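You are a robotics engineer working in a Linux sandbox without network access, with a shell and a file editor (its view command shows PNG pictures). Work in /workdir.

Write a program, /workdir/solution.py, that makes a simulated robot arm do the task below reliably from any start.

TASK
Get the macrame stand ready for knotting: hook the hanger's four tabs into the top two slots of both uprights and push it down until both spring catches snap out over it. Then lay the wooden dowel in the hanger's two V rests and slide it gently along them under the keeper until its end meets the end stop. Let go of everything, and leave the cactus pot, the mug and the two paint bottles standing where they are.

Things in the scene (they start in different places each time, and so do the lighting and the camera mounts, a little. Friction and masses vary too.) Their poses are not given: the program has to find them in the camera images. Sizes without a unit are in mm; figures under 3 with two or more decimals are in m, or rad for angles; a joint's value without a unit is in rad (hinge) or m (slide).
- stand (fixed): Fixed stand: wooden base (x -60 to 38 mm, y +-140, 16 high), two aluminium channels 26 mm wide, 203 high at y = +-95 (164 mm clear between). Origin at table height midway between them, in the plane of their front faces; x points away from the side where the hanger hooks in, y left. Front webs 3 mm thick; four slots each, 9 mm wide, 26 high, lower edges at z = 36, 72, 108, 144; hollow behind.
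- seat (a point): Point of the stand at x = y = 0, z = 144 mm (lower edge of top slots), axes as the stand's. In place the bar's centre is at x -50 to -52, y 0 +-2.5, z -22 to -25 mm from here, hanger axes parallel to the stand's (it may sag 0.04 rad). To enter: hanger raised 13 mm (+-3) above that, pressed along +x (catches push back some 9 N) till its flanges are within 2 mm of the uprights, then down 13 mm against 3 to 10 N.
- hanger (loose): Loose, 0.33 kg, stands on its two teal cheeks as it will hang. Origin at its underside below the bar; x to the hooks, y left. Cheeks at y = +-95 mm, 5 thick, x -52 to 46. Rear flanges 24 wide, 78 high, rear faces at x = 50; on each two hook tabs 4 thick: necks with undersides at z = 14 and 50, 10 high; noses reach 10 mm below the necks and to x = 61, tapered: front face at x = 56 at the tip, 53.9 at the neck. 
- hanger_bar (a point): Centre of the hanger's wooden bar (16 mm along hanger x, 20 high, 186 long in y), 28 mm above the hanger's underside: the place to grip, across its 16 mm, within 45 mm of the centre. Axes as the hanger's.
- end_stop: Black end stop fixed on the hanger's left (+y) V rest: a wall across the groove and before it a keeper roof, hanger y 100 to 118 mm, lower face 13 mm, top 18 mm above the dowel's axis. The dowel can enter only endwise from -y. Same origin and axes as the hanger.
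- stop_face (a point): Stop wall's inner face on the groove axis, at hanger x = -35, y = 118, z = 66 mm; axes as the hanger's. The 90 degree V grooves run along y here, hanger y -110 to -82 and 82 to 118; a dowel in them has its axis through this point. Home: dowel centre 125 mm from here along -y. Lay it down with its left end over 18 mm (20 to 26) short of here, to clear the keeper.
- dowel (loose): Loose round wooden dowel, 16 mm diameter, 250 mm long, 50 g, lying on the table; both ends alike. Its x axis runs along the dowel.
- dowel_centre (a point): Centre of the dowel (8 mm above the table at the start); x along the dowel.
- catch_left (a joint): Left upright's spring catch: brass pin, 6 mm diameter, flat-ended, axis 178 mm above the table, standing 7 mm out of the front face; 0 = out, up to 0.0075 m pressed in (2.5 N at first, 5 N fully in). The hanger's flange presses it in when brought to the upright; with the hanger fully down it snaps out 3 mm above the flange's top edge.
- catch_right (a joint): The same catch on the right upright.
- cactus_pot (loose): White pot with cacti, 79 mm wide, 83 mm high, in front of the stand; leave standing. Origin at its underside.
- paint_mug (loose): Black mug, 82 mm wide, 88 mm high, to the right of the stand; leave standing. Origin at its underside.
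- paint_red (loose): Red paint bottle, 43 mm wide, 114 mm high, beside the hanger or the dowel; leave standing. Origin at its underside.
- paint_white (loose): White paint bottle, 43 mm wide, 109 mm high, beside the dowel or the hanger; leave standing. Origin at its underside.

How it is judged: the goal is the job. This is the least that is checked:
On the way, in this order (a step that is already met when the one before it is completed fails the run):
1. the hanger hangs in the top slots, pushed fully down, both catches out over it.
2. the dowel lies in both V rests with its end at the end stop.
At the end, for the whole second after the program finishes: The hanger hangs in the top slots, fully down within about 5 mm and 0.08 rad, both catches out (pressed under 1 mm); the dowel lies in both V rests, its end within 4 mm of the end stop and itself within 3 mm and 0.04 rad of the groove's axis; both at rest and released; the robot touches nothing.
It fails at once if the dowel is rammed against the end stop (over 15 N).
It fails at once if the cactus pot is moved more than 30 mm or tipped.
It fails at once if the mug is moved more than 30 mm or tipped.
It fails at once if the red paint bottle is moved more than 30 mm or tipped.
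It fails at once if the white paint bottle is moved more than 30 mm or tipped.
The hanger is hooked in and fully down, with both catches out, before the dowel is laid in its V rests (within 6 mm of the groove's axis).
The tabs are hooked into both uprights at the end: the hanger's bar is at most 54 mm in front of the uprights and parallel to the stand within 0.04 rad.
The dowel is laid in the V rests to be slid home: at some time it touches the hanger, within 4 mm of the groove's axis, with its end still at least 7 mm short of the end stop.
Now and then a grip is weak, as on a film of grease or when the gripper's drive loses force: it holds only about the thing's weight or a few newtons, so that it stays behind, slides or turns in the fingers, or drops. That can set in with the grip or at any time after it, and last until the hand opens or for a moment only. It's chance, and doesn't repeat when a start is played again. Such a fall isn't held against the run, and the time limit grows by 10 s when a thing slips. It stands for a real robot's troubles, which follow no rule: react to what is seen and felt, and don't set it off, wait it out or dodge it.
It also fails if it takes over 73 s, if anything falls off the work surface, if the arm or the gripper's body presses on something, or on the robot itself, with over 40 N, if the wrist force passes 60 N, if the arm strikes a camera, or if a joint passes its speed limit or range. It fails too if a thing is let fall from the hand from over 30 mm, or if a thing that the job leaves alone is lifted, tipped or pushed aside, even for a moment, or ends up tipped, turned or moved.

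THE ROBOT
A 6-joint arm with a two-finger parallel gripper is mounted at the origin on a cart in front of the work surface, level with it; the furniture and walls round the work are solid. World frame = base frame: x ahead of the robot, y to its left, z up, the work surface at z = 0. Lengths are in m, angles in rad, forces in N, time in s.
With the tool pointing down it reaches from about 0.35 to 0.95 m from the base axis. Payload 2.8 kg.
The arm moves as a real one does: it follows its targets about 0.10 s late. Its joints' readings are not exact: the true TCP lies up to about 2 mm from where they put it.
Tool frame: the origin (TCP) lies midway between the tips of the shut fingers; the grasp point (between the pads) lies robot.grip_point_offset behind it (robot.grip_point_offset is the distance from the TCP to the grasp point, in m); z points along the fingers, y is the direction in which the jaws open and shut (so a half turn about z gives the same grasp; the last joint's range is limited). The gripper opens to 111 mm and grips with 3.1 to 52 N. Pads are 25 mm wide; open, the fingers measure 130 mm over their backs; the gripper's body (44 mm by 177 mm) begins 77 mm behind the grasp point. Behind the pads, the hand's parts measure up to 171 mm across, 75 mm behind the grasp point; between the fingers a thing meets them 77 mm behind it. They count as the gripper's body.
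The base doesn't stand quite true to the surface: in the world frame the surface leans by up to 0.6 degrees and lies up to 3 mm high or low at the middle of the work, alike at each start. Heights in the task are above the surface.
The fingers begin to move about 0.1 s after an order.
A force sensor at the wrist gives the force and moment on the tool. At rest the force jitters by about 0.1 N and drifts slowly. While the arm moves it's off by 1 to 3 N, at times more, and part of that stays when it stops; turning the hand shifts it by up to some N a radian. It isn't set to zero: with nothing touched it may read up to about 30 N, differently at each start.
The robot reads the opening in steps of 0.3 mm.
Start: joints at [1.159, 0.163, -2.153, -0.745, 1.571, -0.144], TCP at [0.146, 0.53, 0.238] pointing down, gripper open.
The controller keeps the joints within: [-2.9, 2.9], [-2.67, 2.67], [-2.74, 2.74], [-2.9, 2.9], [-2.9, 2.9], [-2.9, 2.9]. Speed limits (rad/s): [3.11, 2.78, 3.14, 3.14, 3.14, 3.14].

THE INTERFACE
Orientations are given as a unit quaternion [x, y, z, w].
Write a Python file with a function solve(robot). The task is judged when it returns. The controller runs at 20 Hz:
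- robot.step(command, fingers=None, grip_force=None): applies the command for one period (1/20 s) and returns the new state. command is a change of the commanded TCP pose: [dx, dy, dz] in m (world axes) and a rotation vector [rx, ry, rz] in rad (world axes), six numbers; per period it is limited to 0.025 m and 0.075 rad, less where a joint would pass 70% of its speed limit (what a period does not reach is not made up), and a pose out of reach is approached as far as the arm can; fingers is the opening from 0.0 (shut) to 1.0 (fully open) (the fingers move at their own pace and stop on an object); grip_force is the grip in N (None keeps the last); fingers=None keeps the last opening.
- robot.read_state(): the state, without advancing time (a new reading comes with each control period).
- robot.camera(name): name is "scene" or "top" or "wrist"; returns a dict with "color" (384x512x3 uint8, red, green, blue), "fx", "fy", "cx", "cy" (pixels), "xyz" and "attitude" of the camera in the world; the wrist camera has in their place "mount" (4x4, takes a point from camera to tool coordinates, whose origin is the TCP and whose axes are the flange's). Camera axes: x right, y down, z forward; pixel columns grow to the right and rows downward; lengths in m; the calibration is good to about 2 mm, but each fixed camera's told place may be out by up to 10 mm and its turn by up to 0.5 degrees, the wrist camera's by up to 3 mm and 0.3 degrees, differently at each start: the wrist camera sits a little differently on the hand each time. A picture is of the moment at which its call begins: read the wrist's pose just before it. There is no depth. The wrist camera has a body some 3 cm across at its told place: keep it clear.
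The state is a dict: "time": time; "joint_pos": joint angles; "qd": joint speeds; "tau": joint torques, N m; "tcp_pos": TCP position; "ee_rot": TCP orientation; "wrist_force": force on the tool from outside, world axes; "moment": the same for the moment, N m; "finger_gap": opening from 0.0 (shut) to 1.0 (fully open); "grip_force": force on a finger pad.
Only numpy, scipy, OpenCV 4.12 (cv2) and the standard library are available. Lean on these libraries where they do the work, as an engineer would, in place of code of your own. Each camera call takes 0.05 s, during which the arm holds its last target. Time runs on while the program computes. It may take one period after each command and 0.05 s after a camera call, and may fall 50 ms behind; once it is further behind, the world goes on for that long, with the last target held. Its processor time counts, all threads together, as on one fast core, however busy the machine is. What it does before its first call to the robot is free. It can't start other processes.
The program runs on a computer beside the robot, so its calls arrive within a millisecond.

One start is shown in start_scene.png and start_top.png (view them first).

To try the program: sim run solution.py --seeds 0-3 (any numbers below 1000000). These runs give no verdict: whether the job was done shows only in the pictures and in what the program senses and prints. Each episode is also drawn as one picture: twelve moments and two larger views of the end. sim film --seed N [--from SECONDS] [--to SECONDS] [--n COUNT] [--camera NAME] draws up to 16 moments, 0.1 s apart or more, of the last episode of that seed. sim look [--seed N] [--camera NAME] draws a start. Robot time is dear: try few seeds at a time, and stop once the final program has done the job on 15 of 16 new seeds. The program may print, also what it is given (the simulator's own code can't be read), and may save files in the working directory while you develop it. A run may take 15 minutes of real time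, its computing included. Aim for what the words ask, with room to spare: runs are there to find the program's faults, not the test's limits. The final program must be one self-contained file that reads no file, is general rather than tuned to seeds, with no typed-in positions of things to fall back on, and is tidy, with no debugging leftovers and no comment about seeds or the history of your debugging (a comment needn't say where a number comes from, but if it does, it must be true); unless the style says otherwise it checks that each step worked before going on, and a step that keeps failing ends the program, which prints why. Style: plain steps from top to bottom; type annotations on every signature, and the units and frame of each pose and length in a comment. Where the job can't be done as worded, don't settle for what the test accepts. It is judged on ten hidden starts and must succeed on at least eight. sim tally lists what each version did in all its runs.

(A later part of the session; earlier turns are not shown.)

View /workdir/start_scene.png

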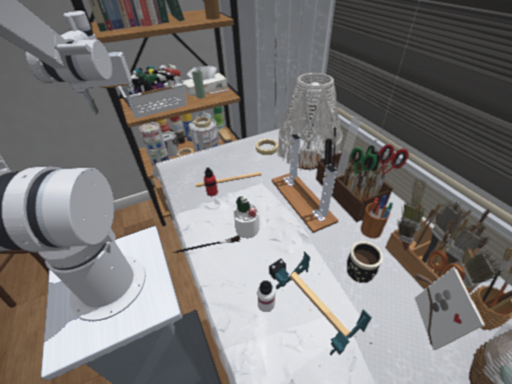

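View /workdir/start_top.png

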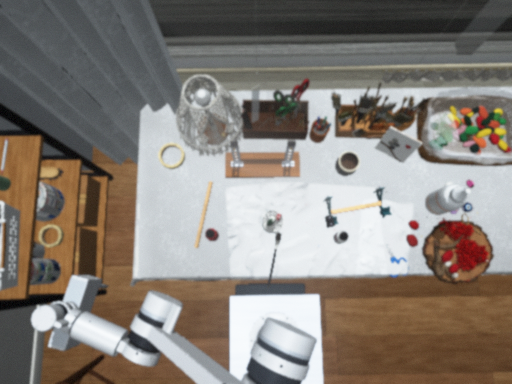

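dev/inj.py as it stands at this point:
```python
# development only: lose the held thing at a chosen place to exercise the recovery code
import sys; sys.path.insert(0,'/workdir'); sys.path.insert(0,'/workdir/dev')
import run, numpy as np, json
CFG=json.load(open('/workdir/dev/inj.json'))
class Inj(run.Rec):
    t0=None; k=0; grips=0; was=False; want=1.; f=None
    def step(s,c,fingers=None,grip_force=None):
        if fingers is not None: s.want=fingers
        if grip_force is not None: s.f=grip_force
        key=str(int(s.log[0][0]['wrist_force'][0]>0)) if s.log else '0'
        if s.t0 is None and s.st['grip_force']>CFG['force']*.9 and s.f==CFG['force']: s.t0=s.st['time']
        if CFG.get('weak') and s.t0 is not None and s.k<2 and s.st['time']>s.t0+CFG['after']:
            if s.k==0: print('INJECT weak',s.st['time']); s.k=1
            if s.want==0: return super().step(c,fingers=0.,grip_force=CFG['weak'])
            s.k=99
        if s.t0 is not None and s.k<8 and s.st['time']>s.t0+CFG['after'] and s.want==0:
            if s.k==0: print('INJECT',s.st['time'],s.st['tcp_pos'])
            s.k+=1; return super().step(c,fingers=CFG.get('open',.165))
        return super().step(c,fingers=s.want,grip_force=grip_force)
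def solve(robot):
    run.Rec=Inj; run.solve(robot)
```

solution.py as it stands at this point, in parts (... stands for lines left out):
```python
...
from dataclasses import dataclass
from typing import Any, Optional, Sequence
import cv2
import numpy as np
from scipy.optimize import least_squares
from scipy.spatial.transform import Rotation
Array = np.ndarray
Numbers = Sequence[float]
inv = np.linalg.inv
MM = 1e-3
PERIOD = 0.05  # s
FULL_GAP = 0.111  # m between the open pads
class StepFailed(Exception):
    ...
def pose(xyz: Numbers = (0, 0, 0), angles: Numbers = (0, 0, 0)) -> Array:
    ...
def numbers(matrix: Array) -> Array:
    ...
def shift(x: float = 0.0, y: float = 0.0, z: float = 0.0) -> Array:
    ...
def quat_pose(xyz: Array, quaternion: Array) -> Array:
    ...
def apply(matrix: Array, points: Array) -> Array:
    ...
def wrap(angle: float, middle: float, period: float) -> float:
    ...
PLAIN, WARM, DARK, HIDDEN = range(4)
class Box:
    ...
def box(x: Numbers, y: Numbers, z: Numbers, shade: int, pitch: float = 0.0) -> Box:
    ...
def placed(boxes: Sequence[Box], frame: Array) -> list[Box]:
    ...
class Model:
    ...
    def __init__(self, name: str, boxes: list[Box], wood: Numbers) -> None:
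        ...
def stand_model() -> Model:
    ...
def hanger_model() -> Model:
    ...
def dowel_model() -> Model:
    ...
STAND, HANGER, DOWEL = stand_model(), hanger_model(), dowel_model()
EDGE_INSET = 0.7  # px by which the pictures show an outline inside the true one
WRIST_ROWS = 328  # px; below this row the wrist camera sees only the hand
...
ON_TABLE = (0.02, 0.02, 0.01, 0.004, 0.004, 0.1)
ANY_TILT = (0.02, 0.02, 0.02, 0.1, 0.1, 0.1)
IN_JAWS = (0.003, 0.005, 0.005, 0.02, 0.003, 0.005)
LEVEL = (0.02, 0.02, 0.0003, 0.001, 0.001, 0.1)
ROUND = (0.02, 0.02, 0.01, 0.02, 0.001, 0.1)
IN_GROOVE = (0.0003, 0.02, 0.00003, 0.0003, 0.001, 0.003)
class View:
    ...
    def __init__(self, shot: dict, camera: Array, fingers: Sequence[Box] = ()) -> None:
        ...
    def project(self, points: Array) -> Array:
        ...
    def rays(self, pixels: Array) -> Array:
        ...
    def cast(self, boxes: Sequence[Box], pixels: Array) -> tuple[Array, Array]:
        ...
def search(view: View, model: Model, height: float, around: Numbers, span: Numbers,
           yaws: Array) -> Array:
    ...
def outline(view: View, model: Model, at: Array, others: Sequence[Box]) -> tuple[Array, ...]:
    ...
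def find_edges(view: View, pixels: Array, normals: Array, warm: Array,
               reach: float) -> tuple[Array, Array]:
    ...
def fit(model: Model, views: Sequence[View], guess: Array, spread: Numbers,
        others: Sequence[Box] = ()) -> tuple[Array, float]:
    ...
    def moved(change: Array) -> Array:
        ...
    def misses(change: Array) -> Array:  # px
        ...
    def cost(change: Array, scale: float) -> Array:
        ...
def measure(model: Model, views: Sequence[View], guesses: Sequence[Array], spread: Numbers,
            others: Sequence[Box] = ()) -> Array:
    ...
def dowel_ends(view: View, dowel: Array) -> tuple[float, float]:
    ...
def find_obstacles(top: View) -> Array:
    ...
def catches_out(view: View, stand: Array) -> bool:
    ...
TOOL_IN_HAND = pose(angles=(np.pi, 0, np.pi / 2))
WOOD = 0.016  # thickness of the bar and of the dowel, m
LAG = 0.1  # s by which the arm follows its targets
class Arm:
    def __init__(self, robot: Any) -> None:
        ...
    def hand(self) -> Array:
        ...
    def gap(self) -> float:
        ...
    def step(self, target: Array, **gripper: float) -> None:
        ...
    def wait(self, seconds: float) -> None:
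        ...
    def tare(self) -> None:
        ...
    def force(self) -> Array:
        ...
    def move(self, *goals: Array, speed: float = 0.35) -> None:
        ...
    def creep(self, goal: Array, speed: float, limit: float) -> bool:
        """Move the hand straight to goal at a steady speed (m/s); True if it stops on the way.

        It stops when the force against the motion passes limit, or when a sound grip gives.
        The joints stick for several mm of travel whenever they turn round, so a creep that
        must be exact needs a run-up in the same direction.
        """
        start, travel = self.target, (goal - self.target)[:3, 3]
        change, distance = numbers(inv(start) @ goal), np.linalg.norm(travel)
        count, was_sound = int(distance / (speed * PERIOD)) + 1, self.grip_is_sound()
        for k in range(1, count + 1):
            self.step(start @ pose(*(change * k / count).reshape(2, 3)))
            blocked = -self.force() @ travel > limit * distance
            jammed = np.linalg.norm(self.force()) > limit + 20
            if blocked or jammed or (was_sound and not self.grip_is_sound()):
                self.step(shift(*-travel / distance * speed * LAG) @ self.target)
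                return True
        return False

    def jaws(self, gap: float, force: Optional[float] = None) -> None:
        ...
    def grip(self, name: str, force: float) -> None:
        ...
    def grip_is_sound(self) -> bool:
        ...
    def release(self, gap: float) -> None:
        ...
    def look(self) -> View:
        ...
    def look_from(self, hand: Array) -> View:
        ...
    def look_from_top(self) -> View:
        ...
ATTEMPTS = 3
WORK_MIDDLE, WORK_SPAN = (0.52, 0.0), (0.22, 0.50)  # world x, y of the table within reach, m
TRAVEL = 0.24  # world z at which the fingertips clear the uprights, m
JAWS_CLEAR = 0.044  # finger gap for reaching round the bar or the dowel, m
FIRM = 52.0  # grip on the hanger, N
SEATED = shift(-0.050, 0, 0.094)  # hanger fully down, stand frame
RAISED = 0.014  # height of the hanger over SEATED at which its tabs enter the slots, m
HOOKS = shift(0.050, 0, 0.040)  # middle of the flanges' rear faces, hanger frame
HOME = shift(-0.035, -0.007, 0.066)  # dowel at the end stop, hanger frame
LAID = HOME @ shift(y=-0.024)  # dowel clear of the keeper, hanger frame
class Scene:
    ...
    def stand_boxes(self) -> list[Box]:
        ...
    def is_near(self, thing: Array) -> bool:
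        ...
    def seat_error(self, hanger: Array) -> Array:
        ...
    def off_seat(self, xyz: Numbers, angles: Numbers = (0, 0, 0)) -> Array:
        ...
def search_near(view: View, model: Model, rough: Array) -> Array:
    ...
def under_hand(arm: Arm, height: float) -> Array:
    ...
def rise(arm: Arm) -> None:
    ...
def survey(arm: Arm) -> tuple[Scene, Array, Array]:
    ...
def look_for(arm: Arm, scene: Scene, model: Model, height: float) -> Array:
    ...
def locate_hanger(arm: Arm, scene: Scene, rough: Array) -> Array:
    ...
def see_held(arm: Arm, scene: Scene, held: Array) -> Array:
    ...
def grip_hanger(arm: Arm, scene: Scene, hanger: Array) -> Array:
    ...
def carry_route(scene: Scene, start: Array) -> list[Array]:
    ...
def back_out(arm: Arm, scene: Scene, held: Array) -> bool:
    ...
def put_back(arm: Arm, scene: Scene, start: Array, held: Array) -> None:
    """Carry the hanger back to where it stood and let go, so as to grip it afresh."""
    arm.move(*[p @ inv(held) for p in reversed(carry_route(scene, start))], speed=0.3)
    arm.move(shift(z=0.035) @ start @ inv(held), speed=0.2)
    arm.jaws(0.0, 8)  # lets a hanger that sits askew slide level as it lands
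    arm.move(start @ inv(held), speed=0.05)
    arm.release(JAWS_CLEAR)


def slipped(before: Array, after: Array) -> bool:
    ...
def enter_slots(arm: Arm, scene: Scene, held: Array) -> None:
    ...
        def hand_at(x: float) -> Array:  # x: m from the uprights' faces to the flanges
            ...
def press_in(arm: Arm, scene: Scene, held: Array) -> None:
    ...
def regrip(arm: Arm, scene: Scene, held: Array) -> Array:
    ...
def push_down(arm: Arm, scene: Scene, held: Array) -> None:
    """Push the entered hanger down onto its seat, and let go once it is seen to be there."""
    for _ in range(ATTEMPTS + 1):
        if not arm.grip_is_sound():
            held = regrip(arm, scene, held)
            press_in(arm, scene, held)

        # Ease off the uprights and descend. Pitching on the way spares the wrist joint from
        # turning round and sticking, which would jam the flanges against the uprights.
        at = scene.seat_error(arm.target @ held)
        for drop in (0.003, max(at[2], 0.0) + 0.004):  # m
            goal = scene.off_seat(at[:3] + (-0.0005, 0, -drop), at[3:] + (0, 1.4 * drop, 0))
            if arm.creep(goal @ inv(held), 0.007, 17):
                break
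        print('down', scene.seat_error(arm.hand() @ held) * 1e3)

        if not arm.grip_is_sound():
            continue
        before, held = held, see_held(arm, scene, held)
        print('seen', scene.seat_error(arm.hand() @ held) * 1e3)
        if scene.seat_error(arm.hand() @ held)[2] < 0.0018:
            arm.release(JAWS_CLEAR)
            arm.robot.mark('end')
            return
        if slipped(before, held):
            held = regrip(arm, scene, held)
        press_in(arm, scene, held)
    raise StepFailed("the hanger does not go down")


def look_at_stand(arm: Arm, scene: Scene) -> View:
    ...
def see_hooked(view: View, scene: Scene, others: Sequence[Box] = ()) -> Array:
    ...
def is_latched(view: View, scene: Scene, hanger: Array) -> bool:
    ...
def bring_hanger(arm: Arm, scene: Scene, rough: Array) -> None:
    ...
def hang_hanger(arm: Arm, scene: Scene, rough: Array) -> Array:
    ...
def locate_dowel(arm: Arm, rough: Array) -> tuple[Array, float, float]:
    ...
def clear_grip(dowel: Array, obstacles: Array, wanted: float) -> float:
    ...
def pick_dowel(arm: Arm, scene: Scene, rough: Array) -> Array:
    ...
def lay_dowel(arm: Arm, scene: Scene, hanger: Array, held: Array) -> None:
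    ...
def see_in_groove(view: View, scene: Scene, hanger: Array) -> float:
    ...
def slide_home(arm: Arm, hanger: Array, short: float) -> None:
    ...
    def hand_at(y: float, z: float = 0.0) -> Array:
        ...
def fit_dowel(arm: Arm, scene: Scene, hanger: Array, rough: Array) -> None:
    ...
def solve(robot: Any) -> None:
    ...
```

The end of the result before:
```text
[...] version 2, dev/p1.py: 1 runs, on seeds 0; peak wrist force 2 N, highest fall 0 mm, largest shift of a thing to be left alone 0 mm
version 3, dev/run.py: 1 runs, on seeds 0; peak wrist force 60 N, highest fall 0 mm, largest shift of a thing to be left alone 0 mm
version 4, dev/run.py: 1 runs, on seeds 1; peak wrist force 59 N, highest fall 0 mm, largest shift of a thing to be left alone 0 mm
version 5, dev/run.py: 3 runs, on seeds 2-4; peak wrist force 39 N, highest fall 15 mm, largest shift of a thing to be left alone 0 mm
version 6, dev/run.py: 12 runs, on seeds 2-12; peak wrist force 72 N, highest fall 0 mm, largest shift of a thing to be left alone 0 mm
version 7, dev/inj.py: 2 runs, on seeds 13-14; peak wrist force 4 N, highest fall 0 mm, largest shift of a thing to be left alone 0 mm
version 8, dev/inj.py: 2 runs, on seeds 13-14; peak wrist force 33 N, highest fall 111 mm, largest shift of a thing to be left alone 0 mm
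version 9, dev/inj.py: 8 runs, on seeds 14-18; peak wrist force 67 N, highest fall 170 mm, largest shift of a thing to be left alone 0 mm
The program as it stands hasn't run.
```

```bash
cd /workdir && cp solution.py dev/solution_debug_old.py && python3 - <<'E'
s=open('solution.py').read()
s=s.replace("""        count, was_sound = int(distance / (speed * PERIOD)) + 1, self.grip_is_sound()
""","""        count, was_sound = int(distance / (speed * PERIOD)) + 1, self.grip_is_sound()
        jam = max(limit + 20, np.linalg.norm(self.force()) + 8)  # N, in any direction
""")
s=s.replace("jammed = np.linalg.norm(self.force()) > limit + 20","jammed = np.linalg.norm(self.force()) > jam")
s=s.replace("""so as to grip it afresh.\"\"\"
""","""so as to grip it afresh.\"\"\"
    arm.jaws(0.0, FIRM)
""")
s=s.replace("(-0.0005, 0, -drop)","(-0.0006, 0, -drop)")
open('solution.py','w').write(s)
E
echo '{"force":52,"after":7.3,"weak":6}' > dev/inj.json; sim run dev/inj.py --seeds 18
```

```text
seed 18: ran (51.03 s, 0.48 s of it while the program computed)
  peaks (forces smoothed over 0.04 s; joint_speed as a share of its limit): {'wrist_N': 33.77, 'joint_speed': 0.31}
  printed:
    /workdir/dev/log_91079_21366.pkl
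      [4.7] fit stand shot3 q=0.92 cpu=0.12 [0.6249 0.0238 0.0026 0.0087 0.0104 0.0498]
    in [-1.6396  0.5263 13.6599  1.9237 -3.2433 -0.3129]
    INJECT weak 16.9833
    down [-2.4049  0.5783 11.0005  2.4145  1.6423 -0.3132]
    The hanger slipped at the stand; gripping it again.
    Trouble with the hanger: the hanger jams as the fingers close.
    Trouble with the hanger: the hanger slipped in the fingers.
    Trouble with the hanger: the hanger slipped in the fingers.
    Stopped: the hanger is not latched after 3 attempts.
seed 18 drawn, picture: /workdir/pics/film_32_18.png
1 run
```

View /workdir/pics/film_32_18.png

```bash
cd /workdir && python3 - <<'E'
import pickle,glob,os,numpy as np
np.set_printoptions(precision=3,suppress=True,linewidth=160)
f=max(glob.glob('dev/log_*.pkl'),key=os.path.getmtime)
log,shots,marks,fits=pickle.load(open(f,'rb'))
z=log[0][0]['wrist_force']
for st,c in log[::5]:
    if st['time']>16: print(round(st['time'],2),st['tcp_pos'],round(st['finger_gap']*111,1),round(st['grip_force'],1),st['wrist_force']-z)
import sys; sys.path.insert(0,'.')
import solution as S
for n,i,g,T,q in fits: print(n,i,round(shots[i][0]['time'],1),round(q,2),S.numbers(np.linalg.inv(g)@T),S.numbers(T))
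E
```

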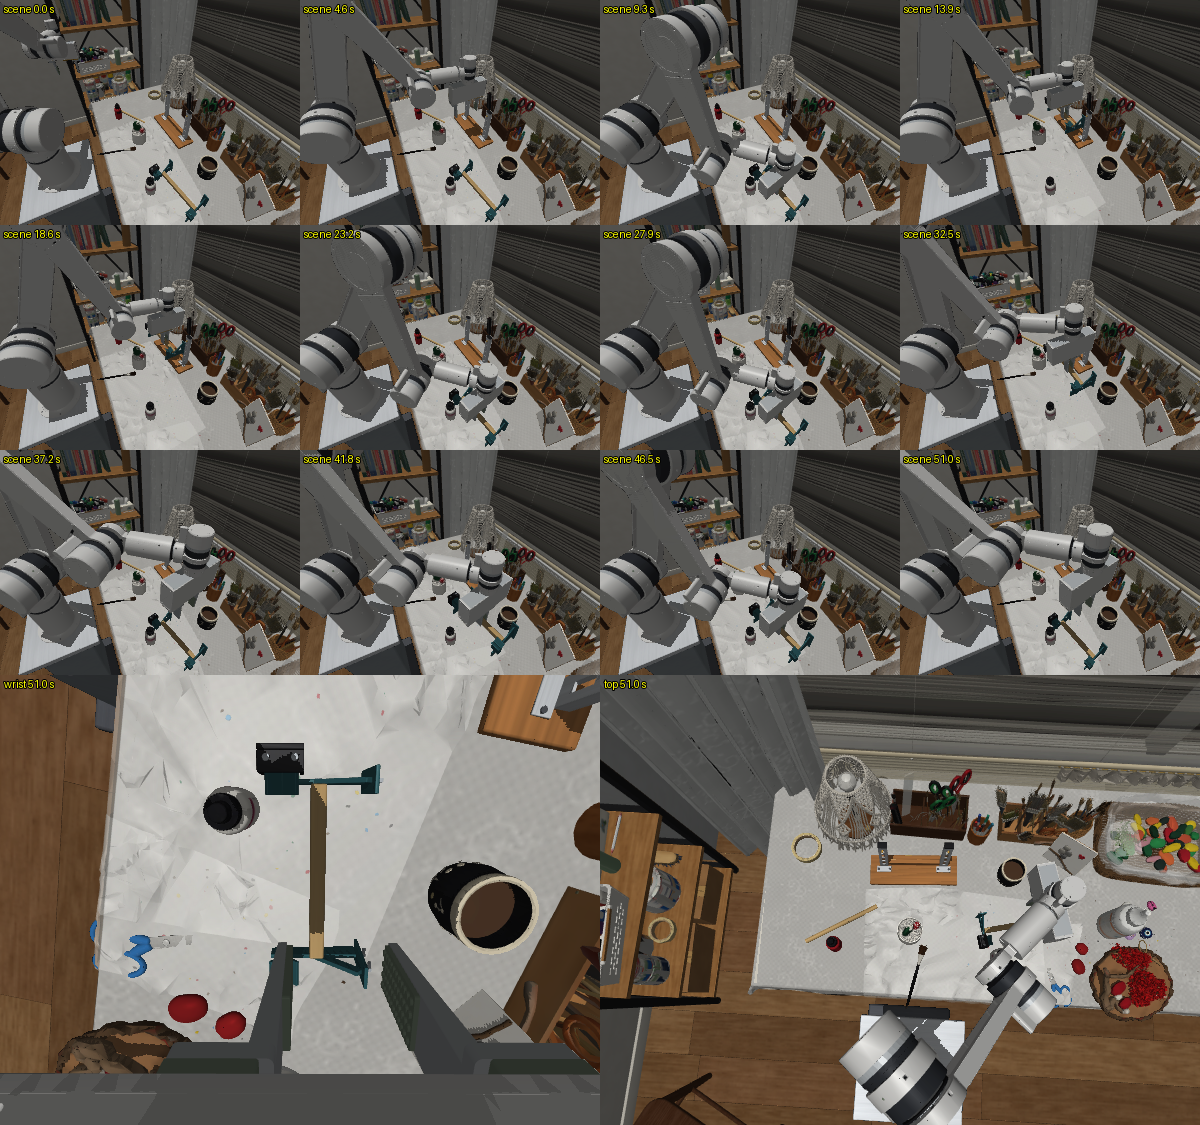

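```text
16.13 [0.573 0.021 0.124] 15.7 52.1 [-7.122 -0.934 -0.467]
16.38 [0.574 0.021 0.124] 15.7 52.1 [-8.653 -1.387  0.295]
16.63 [0.576 0.021 0.123] 15.7 52.1 [-19.1    -1.365   8.224]
16.88 [0.576 0.022 0.123] 15.7 52.1 [-21.198  -1.828  10.336]
17.13 [0.575 0.022 0.12 ] 17.0 6.1 [-11.39   -1.448  -4.582]
17.38 [0.575 0.022 0.121] 21.8 2.0 [-3.588  0.178 -3.498]
17.63 [0.575 0.022 0.12 ] 19.7 16.0 [-31.545   0.137   9.949]
17.88 [0.573 0.022 0.119] 17.3 16.0 [-2.985 -0.241 -3.648]
18.13 [0.568 0.022 0.121] 16.5 15.7 [ 0.625 -0.385 -2.08 ]
18.38 [0.562 0.023 0.122] 16.0 15.9 [ 0.436 -0.728 -3.653]
18.63 [0.558 0.021 0.123] 15.7 51.9 [ 0.039 -0.275 -3.403]
18.88 [0.547 0.019 0.13 ] 15.7 51.9 [ 0.79   0.327 -5.07 ]
19.13 [ 0.517 -0.018  0.158] 15.7 51.9 [ 0.359 -0.401 -3.095]
19.38 [ 0.495 -0.09   0.159] 15.7 51.9 [ 0.642 -0.752 -3.362]
19.63 [ 0.473 -0.162  0.16 ] 15.7 51.9 [ 1.027 -1.235 -3.038]
19.88 [ 0.454 -0.232  0.164] 15.7 51.9 [-1.538 -0.836 -2.55 ]
20.13 [ 0.451 -0.289  0.166] 15.7 51.9 [ 0.573 -1.952 -3.124]
20.38 [ 0.451 -0.302  0.165] 15.7 51.9 [ 0.409 -0.449 -3.614]
20.63 [ 0.455 -0.306  0.151] 15.7 51.9 [ 0.487 -0.819 -2.277]
20.88 [ 0.454 -0.305  0.099] 15.7 51.9 [-0.579 -0.482 -3.321]
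21.13 [ 0.453 -0.304  0.055] 15.7 51.9 [ 0.092 -1.183 -4.872]
21.38 [ 0.452 -0.303  0.051] 16.0 8.0 [ 0.119 -0.775 -3.458]
21.63 [ 0.454 -0.305  0.052] 16.0 8.0 [ 0.506 -0.927 -2.805]
21.88 [ 0.451 -0.302  0.035] 16.0 8.0 [ 0.075 -0.848 -3.564]
22.13 [ 0.449 -0.301  0.022] 16.0 8.0 [-0.095 -0.452 -3.519]
22.38 [ 0.45  -0.303  0.017] 16.0 8.0 [-10.155   1.412  12.58 ]
22.63 [ 0.451 -0.303  0.017] 29.4 0.0 [ 0.153 -0.367  0.05 ]
22.88 [ 0.452 -0.303  0.017] 43.8 0.0 [ 0.117 -0.78   0.129]
23.13 [ 0.451 -0.302  0.019] 44.0 0.0 [-0.1   -0.088 -1.676]
23.38 [ 0.455 -0.306  0.072] 44.0 0.0 [ 0.106 -0.501 -0.247]
23.63 [ 0.452 -0.303  0.134] 44.0 0.0 [ 0.276 -0.683  1.201]
23.88 [ 0.452 -0.303  0.197] 44.0 0.0 [ 0.637 -1.655 -0.681]
24.13 [ 0.453 -0.304  0.24 ] 44.0 0.0 [ 0.073 -0.7    1.293]
24.38 [ 0.453 -0.304  0.24 ] 57.4 0.0 [ 0.123 -0.561  0.428]
24.63 [ 0.454 -0.305  0.192] 79.4 0.0 [ 0.083 -0.468 -0.278]
24.88 [ 0.453 -0.304  0.169] 79.9 0.0 [ 0.368 -0.653  0.406]
25.18 [ 0.452 -0.304  0.171] 79.9 0.0 [ 0.364 -0.501  0.111]
25.43 [ 0.454 -0.305  0.166] 54.5 0.0 [ 0.038 -0.171  1.008]
25.68 [ 0.452 -0.304  0.108] 44.0 0.0 [ 0.997 -0.029 -0.103]
25.93 [ 0.45  -0.302  0.074] 44.0 0.0 [ 0.426 -0.681 -0.81 ]
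26.18 [ 0.452 -0.304  0.074] 44.0 0.0 [-0.225 -0.747  1.12 ]
26.43 [ 0.45  -0.302  0.042] 44.0 0.0 [ 0.406 -1.105 -0.312]
26.68 [ 0.446 -0.299  0.015] 44.0 0.0 [-0.099 -0.722 -0.68 ]
26.93 [ 0.449 -0.301  0.015] 44.0 0.0 [ 0.158 -0.362 -0.028]
27.18 [ 0.45  -0.302  0.015] 24.6 0.0 [ 0.002 -0.359 -0.267]
27.43 [ 0.45  -0.301  0.015] 16.0 25.0 [-1.144 -1.452 -0.985]
27.68 [ 0.45  -0.301  0.015] 16.0 31.5 [-1.761 -0.65   0.168]
27.98 [ 0.45  -0.301  0.015] 16.0 31.4 [-0.252 -0.169 -2.985]
28.23 [ 0.452 -0.303  0.032] 15.7 52.0 [-0.166 -0.066 -5.025]
28.48 [ 0.455 -0.306  0.085] 15.7 52.0 [ 0.399 -1.294 -3.889]
28.73 [ 0.452 -0.302  0.133] 15.7 52.0 [ 0.21  -0.586 -2.691]
28.98 [ 0.453 -0.302  0.166] 15.7 52.0 [ 0.055 -0.5   -2.725]
29.23 [ 0.453 -0.297  0.164] 15.7 52.0 [ 0.133 -3.053 -3.309]
29.48 [ 0.454 -0.24   0.158] 15.7 52.0 [-0.306  0.475 -5.55 ]
29.73 [ 0.474 -0.159  0.157] 15.7 52.0 [-0.88   0.197 -3.504]
29.98 [ 0.496 -0.073  0.156] 15.7 52.0 [ 0.363 -0.46  -3.593]
30.23 [0.517 0.002 0.153] 15.7 52.0 [ 1.225  1.827 -3.372]
30.48 [0.523 0.018 0.152] 15.7 52.0 [-0.007 -0.784 -3.265]
30.73 [0.533 0.018 0.141] 15.7 52.0 [ 0.439  0.341 -2.991]
30.98 [0.545 0.019 0.121] 15.7 52.0 [ 0.216 -0.586 -4.289]
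31.23 [0.547 0.02  0.122] 15.7 52.0 [ 0.161 -0.571 -3.4  ]
31.53 [0.547 0.02  0.123] 15.7 52.0 [ 0.25  -0.463 -3.644]
31.78 [0.537 0.018 0.141] 15.7 52.0 [-0.027  1.675 -3.993]
32.03 [ 0.514 -0.035  0.162] 15.7 52.0 [ 0.218 -0.332 -3.246]
32.28 [ 0.493 -0.109  0.162] 15.7 52.0 [-1.12  -0.348 -3.522]
32.53 [ 0.469 -0.18   0.162] 15.7 52.0 [-0.594  1.04  -4.5  ]
32.78 [ 0.457 -0.25   0.169] 15.7 52.0 [ 0.022 -0.185 -3.374]
33.03 [ 0.456 -0.294  0.168] 15.7 52.0 [ 0.285 -2.434 -3.349]
33.28 [ 0.453 -0.299  0.163] 15.7 52.0 [ 0.916 -0.521 -2.598]
33.53 [ 0.456 -0.303  0.132] 15.7 52.0 [ 0.381 -0.357 -3.642]
33.78 [ 0.455 -0.302  0.079] 15.7 52.0 [ 0.898 -0.453 -3.598]
34.03 [ 0.453 -0.301  0.051] 15.7 52.0 [ 0.132 -0.316 -4.14 ]
34.28 [ 0.452 -0.301  0.051] 16.0 8.0 [ 0.065 -0.659 -3.517]
34.53 [ 0.453 -0.302  0.047] 16.0 8.0 [ 0.34  -0.789 -3.315]
34.78 [ 0.45  -0.3    0.029] 16.0 8.0 [ 0.092 -1.344 -3.179]
35.03 [ 0.449 -0.3    0.018] 16.0 8.0 [-8.812  1.674 12.185]
35.28 [ 0.45  -0.301  0.017] 16.0 8.0 [-6.804  0.516  8.125]
35.53 [ 0.451 -0.301  0.017] 40.6 0.0 [ 0.321 -0.674 -0.202]
35.78 [ 0.451 -0.301  0.017] 44.0 0.0 [ 0.366 -0.659  0.052]
36.03 [ 0.451 -0.301  0.033] 44.0 0.0 [ 0.163  0.03  -0.597]
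36.28 [ 0.453 -0.302  0.098] 44.0 0.0 [ 0.817 -0.573  1.375]
36.53 [ 0.451 -0.301  0.159] 44.0 0.0 [ 0.216 -0.049  0.463]
36.78 [ 0.452 -0.302  0.22 ] 44.0 0.0 [-0.757 -1.161  0.757]
37.03 [ 0.451 -0.301  0.241] 44.0 0.0 [ 0.236 -0.589  0.133]
37.28 [ 0.454 -0.304  0.231] 69.5 0.0 [ 0.55  -0.909  2.   ]
37.53 [ 0.452 -0.301  0.173] 79.9 0.0 [-0.053 -0.708 -1.331]
37.78 [ 0.452 -0.301  0.17 ] 79.9 0.0 [-0.037 -0.724  0.073]
38.08 [ 0.452 -0.301  0.171] 72.3 0.0 [ 0.074 -0.46   0.123]
38.33 [ 0.453 -0.302  0.147] 45.6 0.0 [-0.036 -0.32   0.398]
38.58 [ 0.45  -0.299  0.086] 44.0 0.0 [-0.483 -1.211 -1.568]
38.83 [ 0.45  -0.299  0.075] 44.0 0.0 [ 0.186 -0.493 -0.32 ]
39.08 [ 0.451 -0.3    0.064] 44.0 0.0 [ 0.643 -0.194  0.059]
39.33 [ 0.447 -0.297  0.029] 44.0 0.0 [ 0.076 -0.807  0.507]
39.58 [ 0.447 -0.296  0.014] 44.0 0.0 [ 0.173 -0.307 -0.177]
39.83 [ 0.449 -0.298  0.015] 41.4 0.0 [ 0.268 -0.884  0.059]
40.08 [ 0.449 -0.298  0.015] 16.0 16.0 [-0.105  0.454  0.79 ]
40.33 [ 0.449 -0.298  0.015] 15.7 34.0 [ 0.53   0.07  -0.001]
40.58 [ 0.449 -0.298  0.015] 15.7 52.0 [ 0.897 -0.26  -0.432]
40.88 [ 0.45  -0.299  0.018] 15.7 52.0 [ 0.523 -0.624 -3.701]
41.13 [ 0.453 -0.302  0.052] 15.7 52.0 [ 0.717 -0.578 -3.777]
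41.38 [ 0.452 -0.301  0.104] 15.7 52.0 [ 0.641 -0.727 -2.996]
41.63 [ 0.451 -0.3    0.151] 15.7 52.0 [ 0.566 -1.457 -2.672]
41.88 [ 0.45  -0.299  0.165] 15.7 52.0 [ 0.399 -0.696 -3.487]
42.13 [ 0.449 -0.28   0.159] 15.7 52.0 [-0.516 -1.548 -3.298]
42.38 [ 0.459 -0.209  0.159] 15.7 52.0 [ 0.497 -0.334 -3.676]
42.63 [ 0.484 -0.126  0.158] 15.7 52.0 [ 1.059 -0.729 -1.768]
42.88 [ 0.505 -0.041  0.154] 15.7 52.0 [ 0.732  0.173 -3.34 ]
43.13 [0.522 0.013 0.152] 15.7 52.0 [ 0.149  0.915 -3.387]
43.38 [0.524 0.017 0.15 ] 15.7 52.0 [-0.771 -0.807 -3.17 ]
43.63 [0.539 0.019 0.131] 15.7 52.0 [ 0.372 -0.206 -3.776]
43.88 [0.547 0.02  0.122] 15.7 52.0 [ 0.106 -0.549 -3.279]
44.13 [0.547 0.02  0.122] 15.7 52.0 [ 0.174 -0.276 -3.597]
44.43 [0.549 0.02  0.127] 15.7 52.0 [ 0.498 -0.917 -4.899]
44.68 [0.526 0.004 0.154] 15.7 52.0 [-0.039  0.29  -1.921]
44.93 [ 0.505 -0.065  0.162] 15.7 52.0 [-0.332 -0.11  -3.245]
45.18 [ 0.484 -0.138  0.163] 15.7 52.0 [ 1.427 -1.094 -3.042]
45.43 [ 0.461 -0.208  0.164] 15.7 52.0 [-0.654 -0.048 -2.978]
45.68 [ 0.455 -0.272  0.169] 15.7 52.0 [ 0.273 -1.4   -4.133]
45.93 [ 0.454 -0.295  0.167] 15.7 52.0 [ 0.073 -1.133 -3.344]
46.18 [ 0.454 -0.299  0.157] 15.7 52.0 [ 0.5   -1.162 -1.971]
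46.43 [ 0.454 -0.299  0.11 ] 15.7 52.0 [ 1.011 -0.4   -4.493]
46.68 [ 0.453 -0.298  0.062] 15.7 52.0 [ 0.781 -0.763 -3.986]
46.93 [ 0.451 -0.298  0.051] 16.0 8.0 [ 0.675 -0.473 -3.591]
47.18 [ 0.452 -0.299  0.052] 16.0 8.0 [ 0.07  -0.677 -2.755]
47.43 [ 0.45  -0.298  0.039] 16.0 8.0 [-0.098 -1.449 -3.23 ]
47.68 [ 0.448 -0.296  0.024] 16.0 8.0 [ 0.438 -0.514 -3.338]
47.93 [ 0.449 -0.297  0.017] 16.0 8.0 [-9.956  0.748 11.99 ]
48.18 [ 0.45  -0.298  0.017] 23.6 0.0 [ 0.253 -0.821  0.221]
48.43 [ 0.45  -0.298  0.017] 43.5 0.0 [ 0.123 -0.604 -0.053]
48.68 [ 0.45  -0.298  0.017] 44.0 0.0 [ 0.166 -0.668 -0.371]
48.93 [ 0.453 -0.3    0.058] 44.0 0.0 [-0.245 -0.325  0.21 ]
49.18 [ 0.45  -0.298  0.122] 44.0 0.0 [ 0.753 -0.324 -1.011]
49.43 [ 0.45  -0.298  0.185] 44.0 0.0 [ 0.769 -0.09  -0.725]
49.68 [ 0.451 -0.299  0.237] 44.0 0.0 [ 0.217 -0.945  2.079]
stand 1 3.0 0.95 [-0.    -0.001  0.003  0.008  0.008  0.01 ] [0.625 0.024 0.003 0.008 0.008 0.05 ]
stand 3 4.7 0.92 [ 0.    -0.    -0.001  0.001  0.003 -0.   ] [0.625 0.024 0.003 0.009 0.01  0.05 ]
hanger 4 7.0 0.97 [ 0.001  0.002  0.004  0.004  0.    -0.011] [ 0.451 -0.304  0.004  0.004  0.     0.229]
hanger 5 9.8 0.94 [-0.001  0.    -0.001  0.004 -0.002 -0.005] [ 0.45  -0.304  0.003  0.008 -0.001  0.224]
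hanger 6 13.3 0.95 [ 0.    -0.     0.     0.001 -0.002 -0.001] [0.546 0.019 0.11  0.012 0.006 0.049]
hanger 7 25.0 0.97 [ 0.002  0.005  0.004  0.003  0.001 -0.003] [ 0.45  -0.302  0.004  0.003  0.001  0.23 ]
hanger 8 27.8 0.91 [-0.001  0.    -0.001  0.004 -0.002 -0.005] [ 0.449 -0.302  0.003  0.007 -0.     0.225]
hanger 9 31.3 0.92 [ 0.     0.001 -0.003  0.006 -0.002 -0.001] [0.546 0.02  0.106 0.017 0.005 0.049]
hanger 10 37.8 0.97 [ 0.002  0.003  0.004  0.003  0.    -0.002] [ 0.449 -0.299  0.004  0.003  0.     0.234]
hanger 11 40.6 0.88 [-0.001  0.    -0.001  0.005 -0.002 -0.005] [ 0.448 -0.299  0.003  0.008 -0.001  0.229]
hanger 12 44.1 0.83 [ 0.    -0.001 -0.003 -0.021 -0.003 -0.002] [ 0.546  0.018  0.107 -0.01   0.005  0.048]
```

```bash
cd /workdir && python3 - <<'E'
import pickle,glob,os,numpy as np,cv2
np.set_printoptions(precision=4,suppress=True,linewidth=160)
f=max(glob.glob('dev/log_*.pkl'),key=os.path.getmtime)
log,shots,marks,fits=pickle.load(open(f,'rb'))
import sys; sys.path.insert(0,'.')
import solution as S
ims=[]
for a,b in ((5,6),(8,9),(11,12)):
    ims.append(np.hstack([shots[a][1]['color'],shots[b][1]['color'],cv2.addWeighted(shots[a][1]['color'],.5,shots[b][1]['color'],.5,0)]))
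cv2.imwrite('m.png',np.vstack(ims)[...,::-1])
for n,i,g,T,q in fits:
    st=shots[i][0]; H=S.quat_pose(st['tcp_pos'],st['ee_rot'])@S.inv(S.TOOL_IN_HAND)
    if i in (5,6,8,9,11,12): print(i,S.numbers(S.inv(H)@T))
z=log[0][0]['wrist_force']
for st,c in log:
    t=st['time']
    if 9.2<t<10.4 or 27.2<t<28.5 or 40<t<41.2: print(round(t,2),st['tcp_pos'],round(st['finger_gap']*111,1),round(st['grip_force'],1),st['wrist_force']-z, st['moment']-log[0][0]['moment'])
E
```

View /workdir/m.png

```text
5 [-0.001  -0.0006 -0.0125  0.0011 -0.002  -0.0047]
6 [-0.0008 -0.0009 -0.0123 -0.0014 -0.0044 -0.0055]
8 [-0.001  -0.0007 -0.0123  0.0023 -0.0029 -0.0055]
9 [-0.0006  0.0001 -0.0158  0.0043 -0.0054 -0.0061]
11 [-0.0011 -0.0007 -0.0124  0.0024 -0.0021 -0.0045]
12 [-0.0007 -0.0018 -0.0152 -0.0233 -0.0048 -0.0064]
9.23 [ 0.4508 -0.3036  0.015 ] 16.0 16.0 [-0.8748 -0.0378  1.1251] [ 0.0713  0.2372 -0.1621]
9.28 [ 0.4508 -0.3036  0.015 ] 16.0 16.0 [-0.8785 -0.1706  1.1133] [ 0.0654  0.2455 -0.1739]
9.33 [ 0.4508 -0.3036  0.015 ] 16.0 25.0 [-0.7414 -0.241   0.9123] [ 0.0226  0.2059 -0.1746]
9.38 [ 0.4508 -0.3036  0.015 ] 16.0 25.0 [-0.7508 -0.3194  0.8749] [ 0.0346  0.1925 -0.1707]
9.43 [ 0.4508 -0.3036  0.015 ] 15.7 34.0 [-0.3802 -0.4064  0.6236] [ 0.0235  0.1207 -0.1624]
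9.48 [ 0.4508 -0.3036  0.015 ] 15.7 34.0 [-0.2246 -0.2544  0.6407] [ 0.0128  0.1156 -0.1673]
9.53 [ 0.4508 -0.3036  0.015 ] 15.7 43.0 [-0.2129 -0.4391  0.4532] [-0.0115  0.0538 -0.1692]
9.58 [ 0.4508 -0.3036  0.015 ] 15.7 43.0 [-0.0801 -0.5985  0.2752] [-0.0153  0.0469 -0.1637]
9.63 [ 0.4508 -0.3036  0.015 ] 15.7 52.0 [-0.0105 -0.7065  0.1816] [-0.0216 -0.0023 -0.1713]
9.68 [ 0.4508 -0.3036  0.015 ] 15.7 52.0 [ 0.0158 -0.7129  0.0002] [-0.0212  0.0083 -0.1697]
9.73 [ 0.4508 -0.3036  0.015 ] 15.7 52.0 [ 0.1599 -0.3065  0.1226] [-0.0085  0.0153 -0.1636]
9.78 [ 0.4508 -0.3036  0.015 ] 15.7 52.0 [ 0.057  -0.6678 -0.0823] [-0.0229  0.0258 -0.1649]
9.88 [ 0.4508 -0.3036  0.015 ] 15.7 52.0 [ 0.3067 -0.5856  0.1023] [-0.0096 -0.0035 -0.1694]
9.93 [ 0.4508 -0.3036  0.0151] 15.7 52.0 [ 0.436  -0.92   -2.0848] [-0.0805 -0.0444 -0.2054]
9.98 [ 0.451  -0.3037  0.0156] 15.7 52.0 [ 0.2657 -0.5896 -4.0371] [-0.0727 -0.0356 -0.2738]
10.03 [ 0.4517 -0.3044  0.0175] 15.7 52.0 [ 1.0109 -0.8325 -3.6334] [-0.1186 -0.0816 -0.2735]
10.08 [ 0.4519 -0.3045  0.0201] 15.7 52.0 [ 0.3206 -0.6271 -4.0145] [-0.0835 -0.0537 -0.2798]
10.13 [ 0.452  -0.3047  0.0245] 15.7 52.0 [-0.4077 -0.3225 -4.8172] [-0.0401 -0.0225 -0.2743]
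10.18 [ 0.4528 -0.3054  0.0318] 15.7 52.0 [-0.0495 -0.9042 -4.5889] [-0.0541 -0.0418 -0.2749]
10.23 [ 0.4538 -0.3063  0.0413] 15.7 52.0 [ 0.3469 -0.6589 -4.3521] [-0.0754 -0.0538 -0.2926]
10.28 [ 0.4548 -0.3072  0.0522] 15.7 52.0 [-0.1741 -1.2629 -4.5778] [-0.0672 -0.0551 -0.275 ]
10.33 [ 0.4555 -0.3078  0.0636] 15.7 52.0 [-0.5803 -0.3037 -3.956 ] [-0.0668 -0.0718 -0.2689]
10.38 [ 0.4557 -0.308   0.0747] 15.7 52.0 [-0.5257 -0.6424 -3.2871] [-0.0733 -0.0571 -0.284 ]
27.23 [ 0.4498 -0.3016  0.0149] 18.6 0.0 [ 0.081  -0.5424 -0.2278] [-0.0298 -0.0105 -0.3009]
27.28 [ 0.4499 -0.3015  0.015 ] 16.0 16.0 [-1.1115 -1.3858 -0.326 ] [-0.1431  0.104  -0.1881]
27.33 [ 0.4499 -0.3015  0.015 ] 16.0 16.0 [-1.022  -1.7976 -1.1699] [-0.1934  0.1303 -0.2248]
27.38 [ 0.45   -0.3014  0.015 ] 16.0 25.0 [-0.7205 -1.6923 -0.9167] [-0.2011  0.1058 -0.2531]
27.43 [ 0.45   -0.3014  0.015 ] 16.0 25.0 [-1.1437 -1.4521 -0.9849] [-0.1735  0.1331 -0.2618]
27.48 [ 0.45   -0.3014  0.015 ] 15.7 34.0 [-1.0662 -1.4353 -0.961 ] [-0.1417  0.1506 -0.2622]
27.53 [ 0.45   -0.3014  0.015 ] 15.7 34.0 [-1.0464 -1.4304 -0.9855] [-0.1041  0.1629 -0.2645]
27.58 [ 0.45   -0.3014  0.015 ] 15.7 35.0 [-1.4259 -0.5441  0.3578] [-0.0226  0.2953 -0.2104]
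27.63 [ 0.45   -0.3014  0.015 ] 16.0 31.8 [-1.9305 -0.4135  0.1175] [-0.0319  0.2983 -0.2035]
27.68 [ 0.45   -0.3014  0.015 ] 16.0 31.5 [-1.7613 -0.6505  0.1685] [-0.0394  0.3028 -0.1992]
27.73 [ 0.45   -0.3014  0.015 ] 16.0 31.5 [-1.7756 -0.5964  0.3049] [-0.0264  0.3381 -0.1901]
27.78 [ 0.45   -0.3014  0.015 ] 16.0 31.4 [-1.7948 -0.5821  0.1403] [-0.0262  0.3278 -0.2031]
27.83 [ 0.45   -0.3014  0.015 ] 16.0 31.4 [-1.8774 -0.3946  0.2256] [-0.0259  0.321  -0.2156]
27.93 [ 0.45   -0.3014  0.015 ] 16.0 31.4 [-1.7944 -0.5344  0.1866] [-0.0274  0.3069 -0.2085]
27.98 [ 0.4501 -0.3014  0.0152] 16.0 31.4 [-0.2516 -0.1685 -2.985 ] [ 0.0154  0.041  -0.2665]
28.03 [ 0.4504 -0.3017  0.016 ] 16.0 31.4 [-0.4611 -0.4949 -2.9373] [ 0.0107  0.0789 -0.2578]
28.08 [ 0.4511 -0.3024  0.018 ] 16.0 31.4 [-0.2136 -0.5278 -2.9252] [-0.0319  0.0477 -0.286 ]
28.13 [ 0.4513 -0.3026  0.0207] 15.7 52.0 [ 0.4301 -0.6343 -4.4475] [-0.0622 -0.0923 -0.2821]
28.18 [ 0.4515 -0.3027  0.025 ] 15.7 52.0 [ 0.1058 -0.175  -5.5663] [-0.0549 -0.0236 -0.2845]
28.23 [ 0.4522 -0.3033  0.0322] 15.7 52.0 [-0.1658 -0.0655 -5.0246] [-0.0535 -0.0456 -0.2765]
28.28 [ 0.4532 -0.3042  0.0417] 15.7 52.0 [ 0.4241 -0.7934 -4.3918] [-0.0587 -0.0556 -0.2884]
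28.33 [ 0.4542 -0.3051  0.0525] 15.7 52.0 [-0.234   0.2207 -3.2984] [-0.0689 -0.0679 -0.2865]
28.38 [ 0.4549 -0.3058  0.0639] 15.7 52.0 [-0.129  -0.4381 -4.0601] [-0.0608 -0.0608 -0.2867]
28.43 [ 0.4551 -0.306   0.075 ] 15.7 52.0 [ 0.3802 -0.8563 -3.6199] [-0.0633 -0.0705 -0.2579]
28.48 [ 0.4549 -0.3056  0.0855] 15.7 52.0 [ 0.3995 -1.2939 -3.8886] [-0.0637 -0.0711 -0.2715]
40.03 [ 0.449  -0.2983  0.0149] 18.6 0.0 [ 0.2971 -0.6015  0.1486] [-0.0258 -0.0287 -0.2901]
40.08 [ 0.449  -0.2983  0.015 ] 16.0 16.0 [-0.1054  0.4536  0.7896] [ 0.2018  0.0282 -0.1463]
40.13 [ 0.449  -0.2983  0.015 ] 16.0 16.0 [-0.2203  0.0624  0.55  ] [ 0.1492  0.0581 -0.1426]
40.18 [ 0.449  -0.2983  0.015 ] 16.0 25.0 [0.3325 0.1196 0.2213] [ 0.1517 -0.0169 -0.157 ]
40.23 [ 0.449  -0.2983  0.015 ] 16.0 25.0 [0.2986 0.0429 0.3086] [ 0.1399 -0.0265 -0.1527]
40.28 [ 0.449  -0.2983  0.015 ] 15.7 34.0 [ 0.6576 -0.0367  0.05  ] [ 0.1253 -0.0825 -0.1524]
40.33 [ 0.449  -0.2983  0.015 ] 15.7 34.0 [ 0.53    0.07   -0.0006] [ 0.1266 -0.0886 -0.1517]
40.38 [ 0.449  -0.2983  0.015 ] 15.7 43.0 [ 0.9196 -0.076  -0.3453] [ 0.0964 -0.1236 -0.1535]
40.43 [ 0.449  -0.2983  0.015 ] 15.7 43.0 [ 0.6784 -0.2544  0.0326] [ 0.0806 -0.1153 -0.1666]
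40.48 [ 0.449  -0.2983  0.015 ] 15.7 52.0 [ 0.9507 -0.2776 -0.2664] [ 0.073  -0.1416 -0.1615]
40.53 [ 0.449  -0.2983  0.015 ] 15.7 52.0 [ 0.7701 -0.5037 -0.4009] [ 0.0852 -0.1456 -0.152 ]
40.58 [ 0.449  -0.2983  0.015 ] 15.7 52.0 [ 0.8975 -0.2602 -0.4319] [ 0.076  -0.15   -0.1663]
40.63 [ 0.449  -0.2983  0.015 ] 15.7 52.0 [ 0.7352 -0.1373 -0.5171] [ 0.0721 -0.1589 -0.1471]
40.73 [ 0.449  -0.2983  0.015 ] 15.7 52.0 [ 0.9214 -0.2442 -0.2505] [ 0.0785 -0.1497 -0.1626]
40.78 [ 0.449  -0.2983  0.015 ] 15.7 52.0 [-0.1481 -0.7227 -3.7415] [-0.0067  0.0569 -0.289 ]
40.83 [ 0.4492 -0.2985  0.0157] 15.7 52.0 [-0.3822 -0.6158 -4.6682] [-0.0268 -0.0079 -0.2711]
40.88 [ 0.45   -0.2992  0.0177] 15.7 52.0 [ 0.5228 -0.6235 -3.7012] [-0.0894 -0.0746 -0.2918]
40.93 [ 0.4502 -0.2994  0.0203] 15.7 52.0 [ 0.326  -0.7286 -4.3502] [-0.0526 -0.0781 -0.2918]
40.98 [ 0.4503 -0.2995  0.0248] 15.7 52.0 [-0.4528 -0.3212 -4.7298] [-0.0315 -0.017  -0.2821]
41.03 [ 0.4511 -0.3002  0.032 ] 15.7 52.0 [-0.3543 -0.2926 -4.7371] [-0.049  -0.0604 -0.2771]
41.08 [ 0.4521 -0.3011  0.0415] 15.7 52.0 [ 0.3832 -1.1432 -4.416 ] [-0.0554 -0.0573 -0.2788]
41.13 [ 0.4531 -0.302   0.0524] 15.7 52.0 [ 0.7171 -0.5777 -3.7768] [-0.0735 -0.0447 -0.2767]
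41.18 [ 0.4539 -0.3027  0.0638] 15.7 52.0 [ 0.6145 -0.6384 -4.3903] [-0.0725 -0.0821 -0.2926]
```

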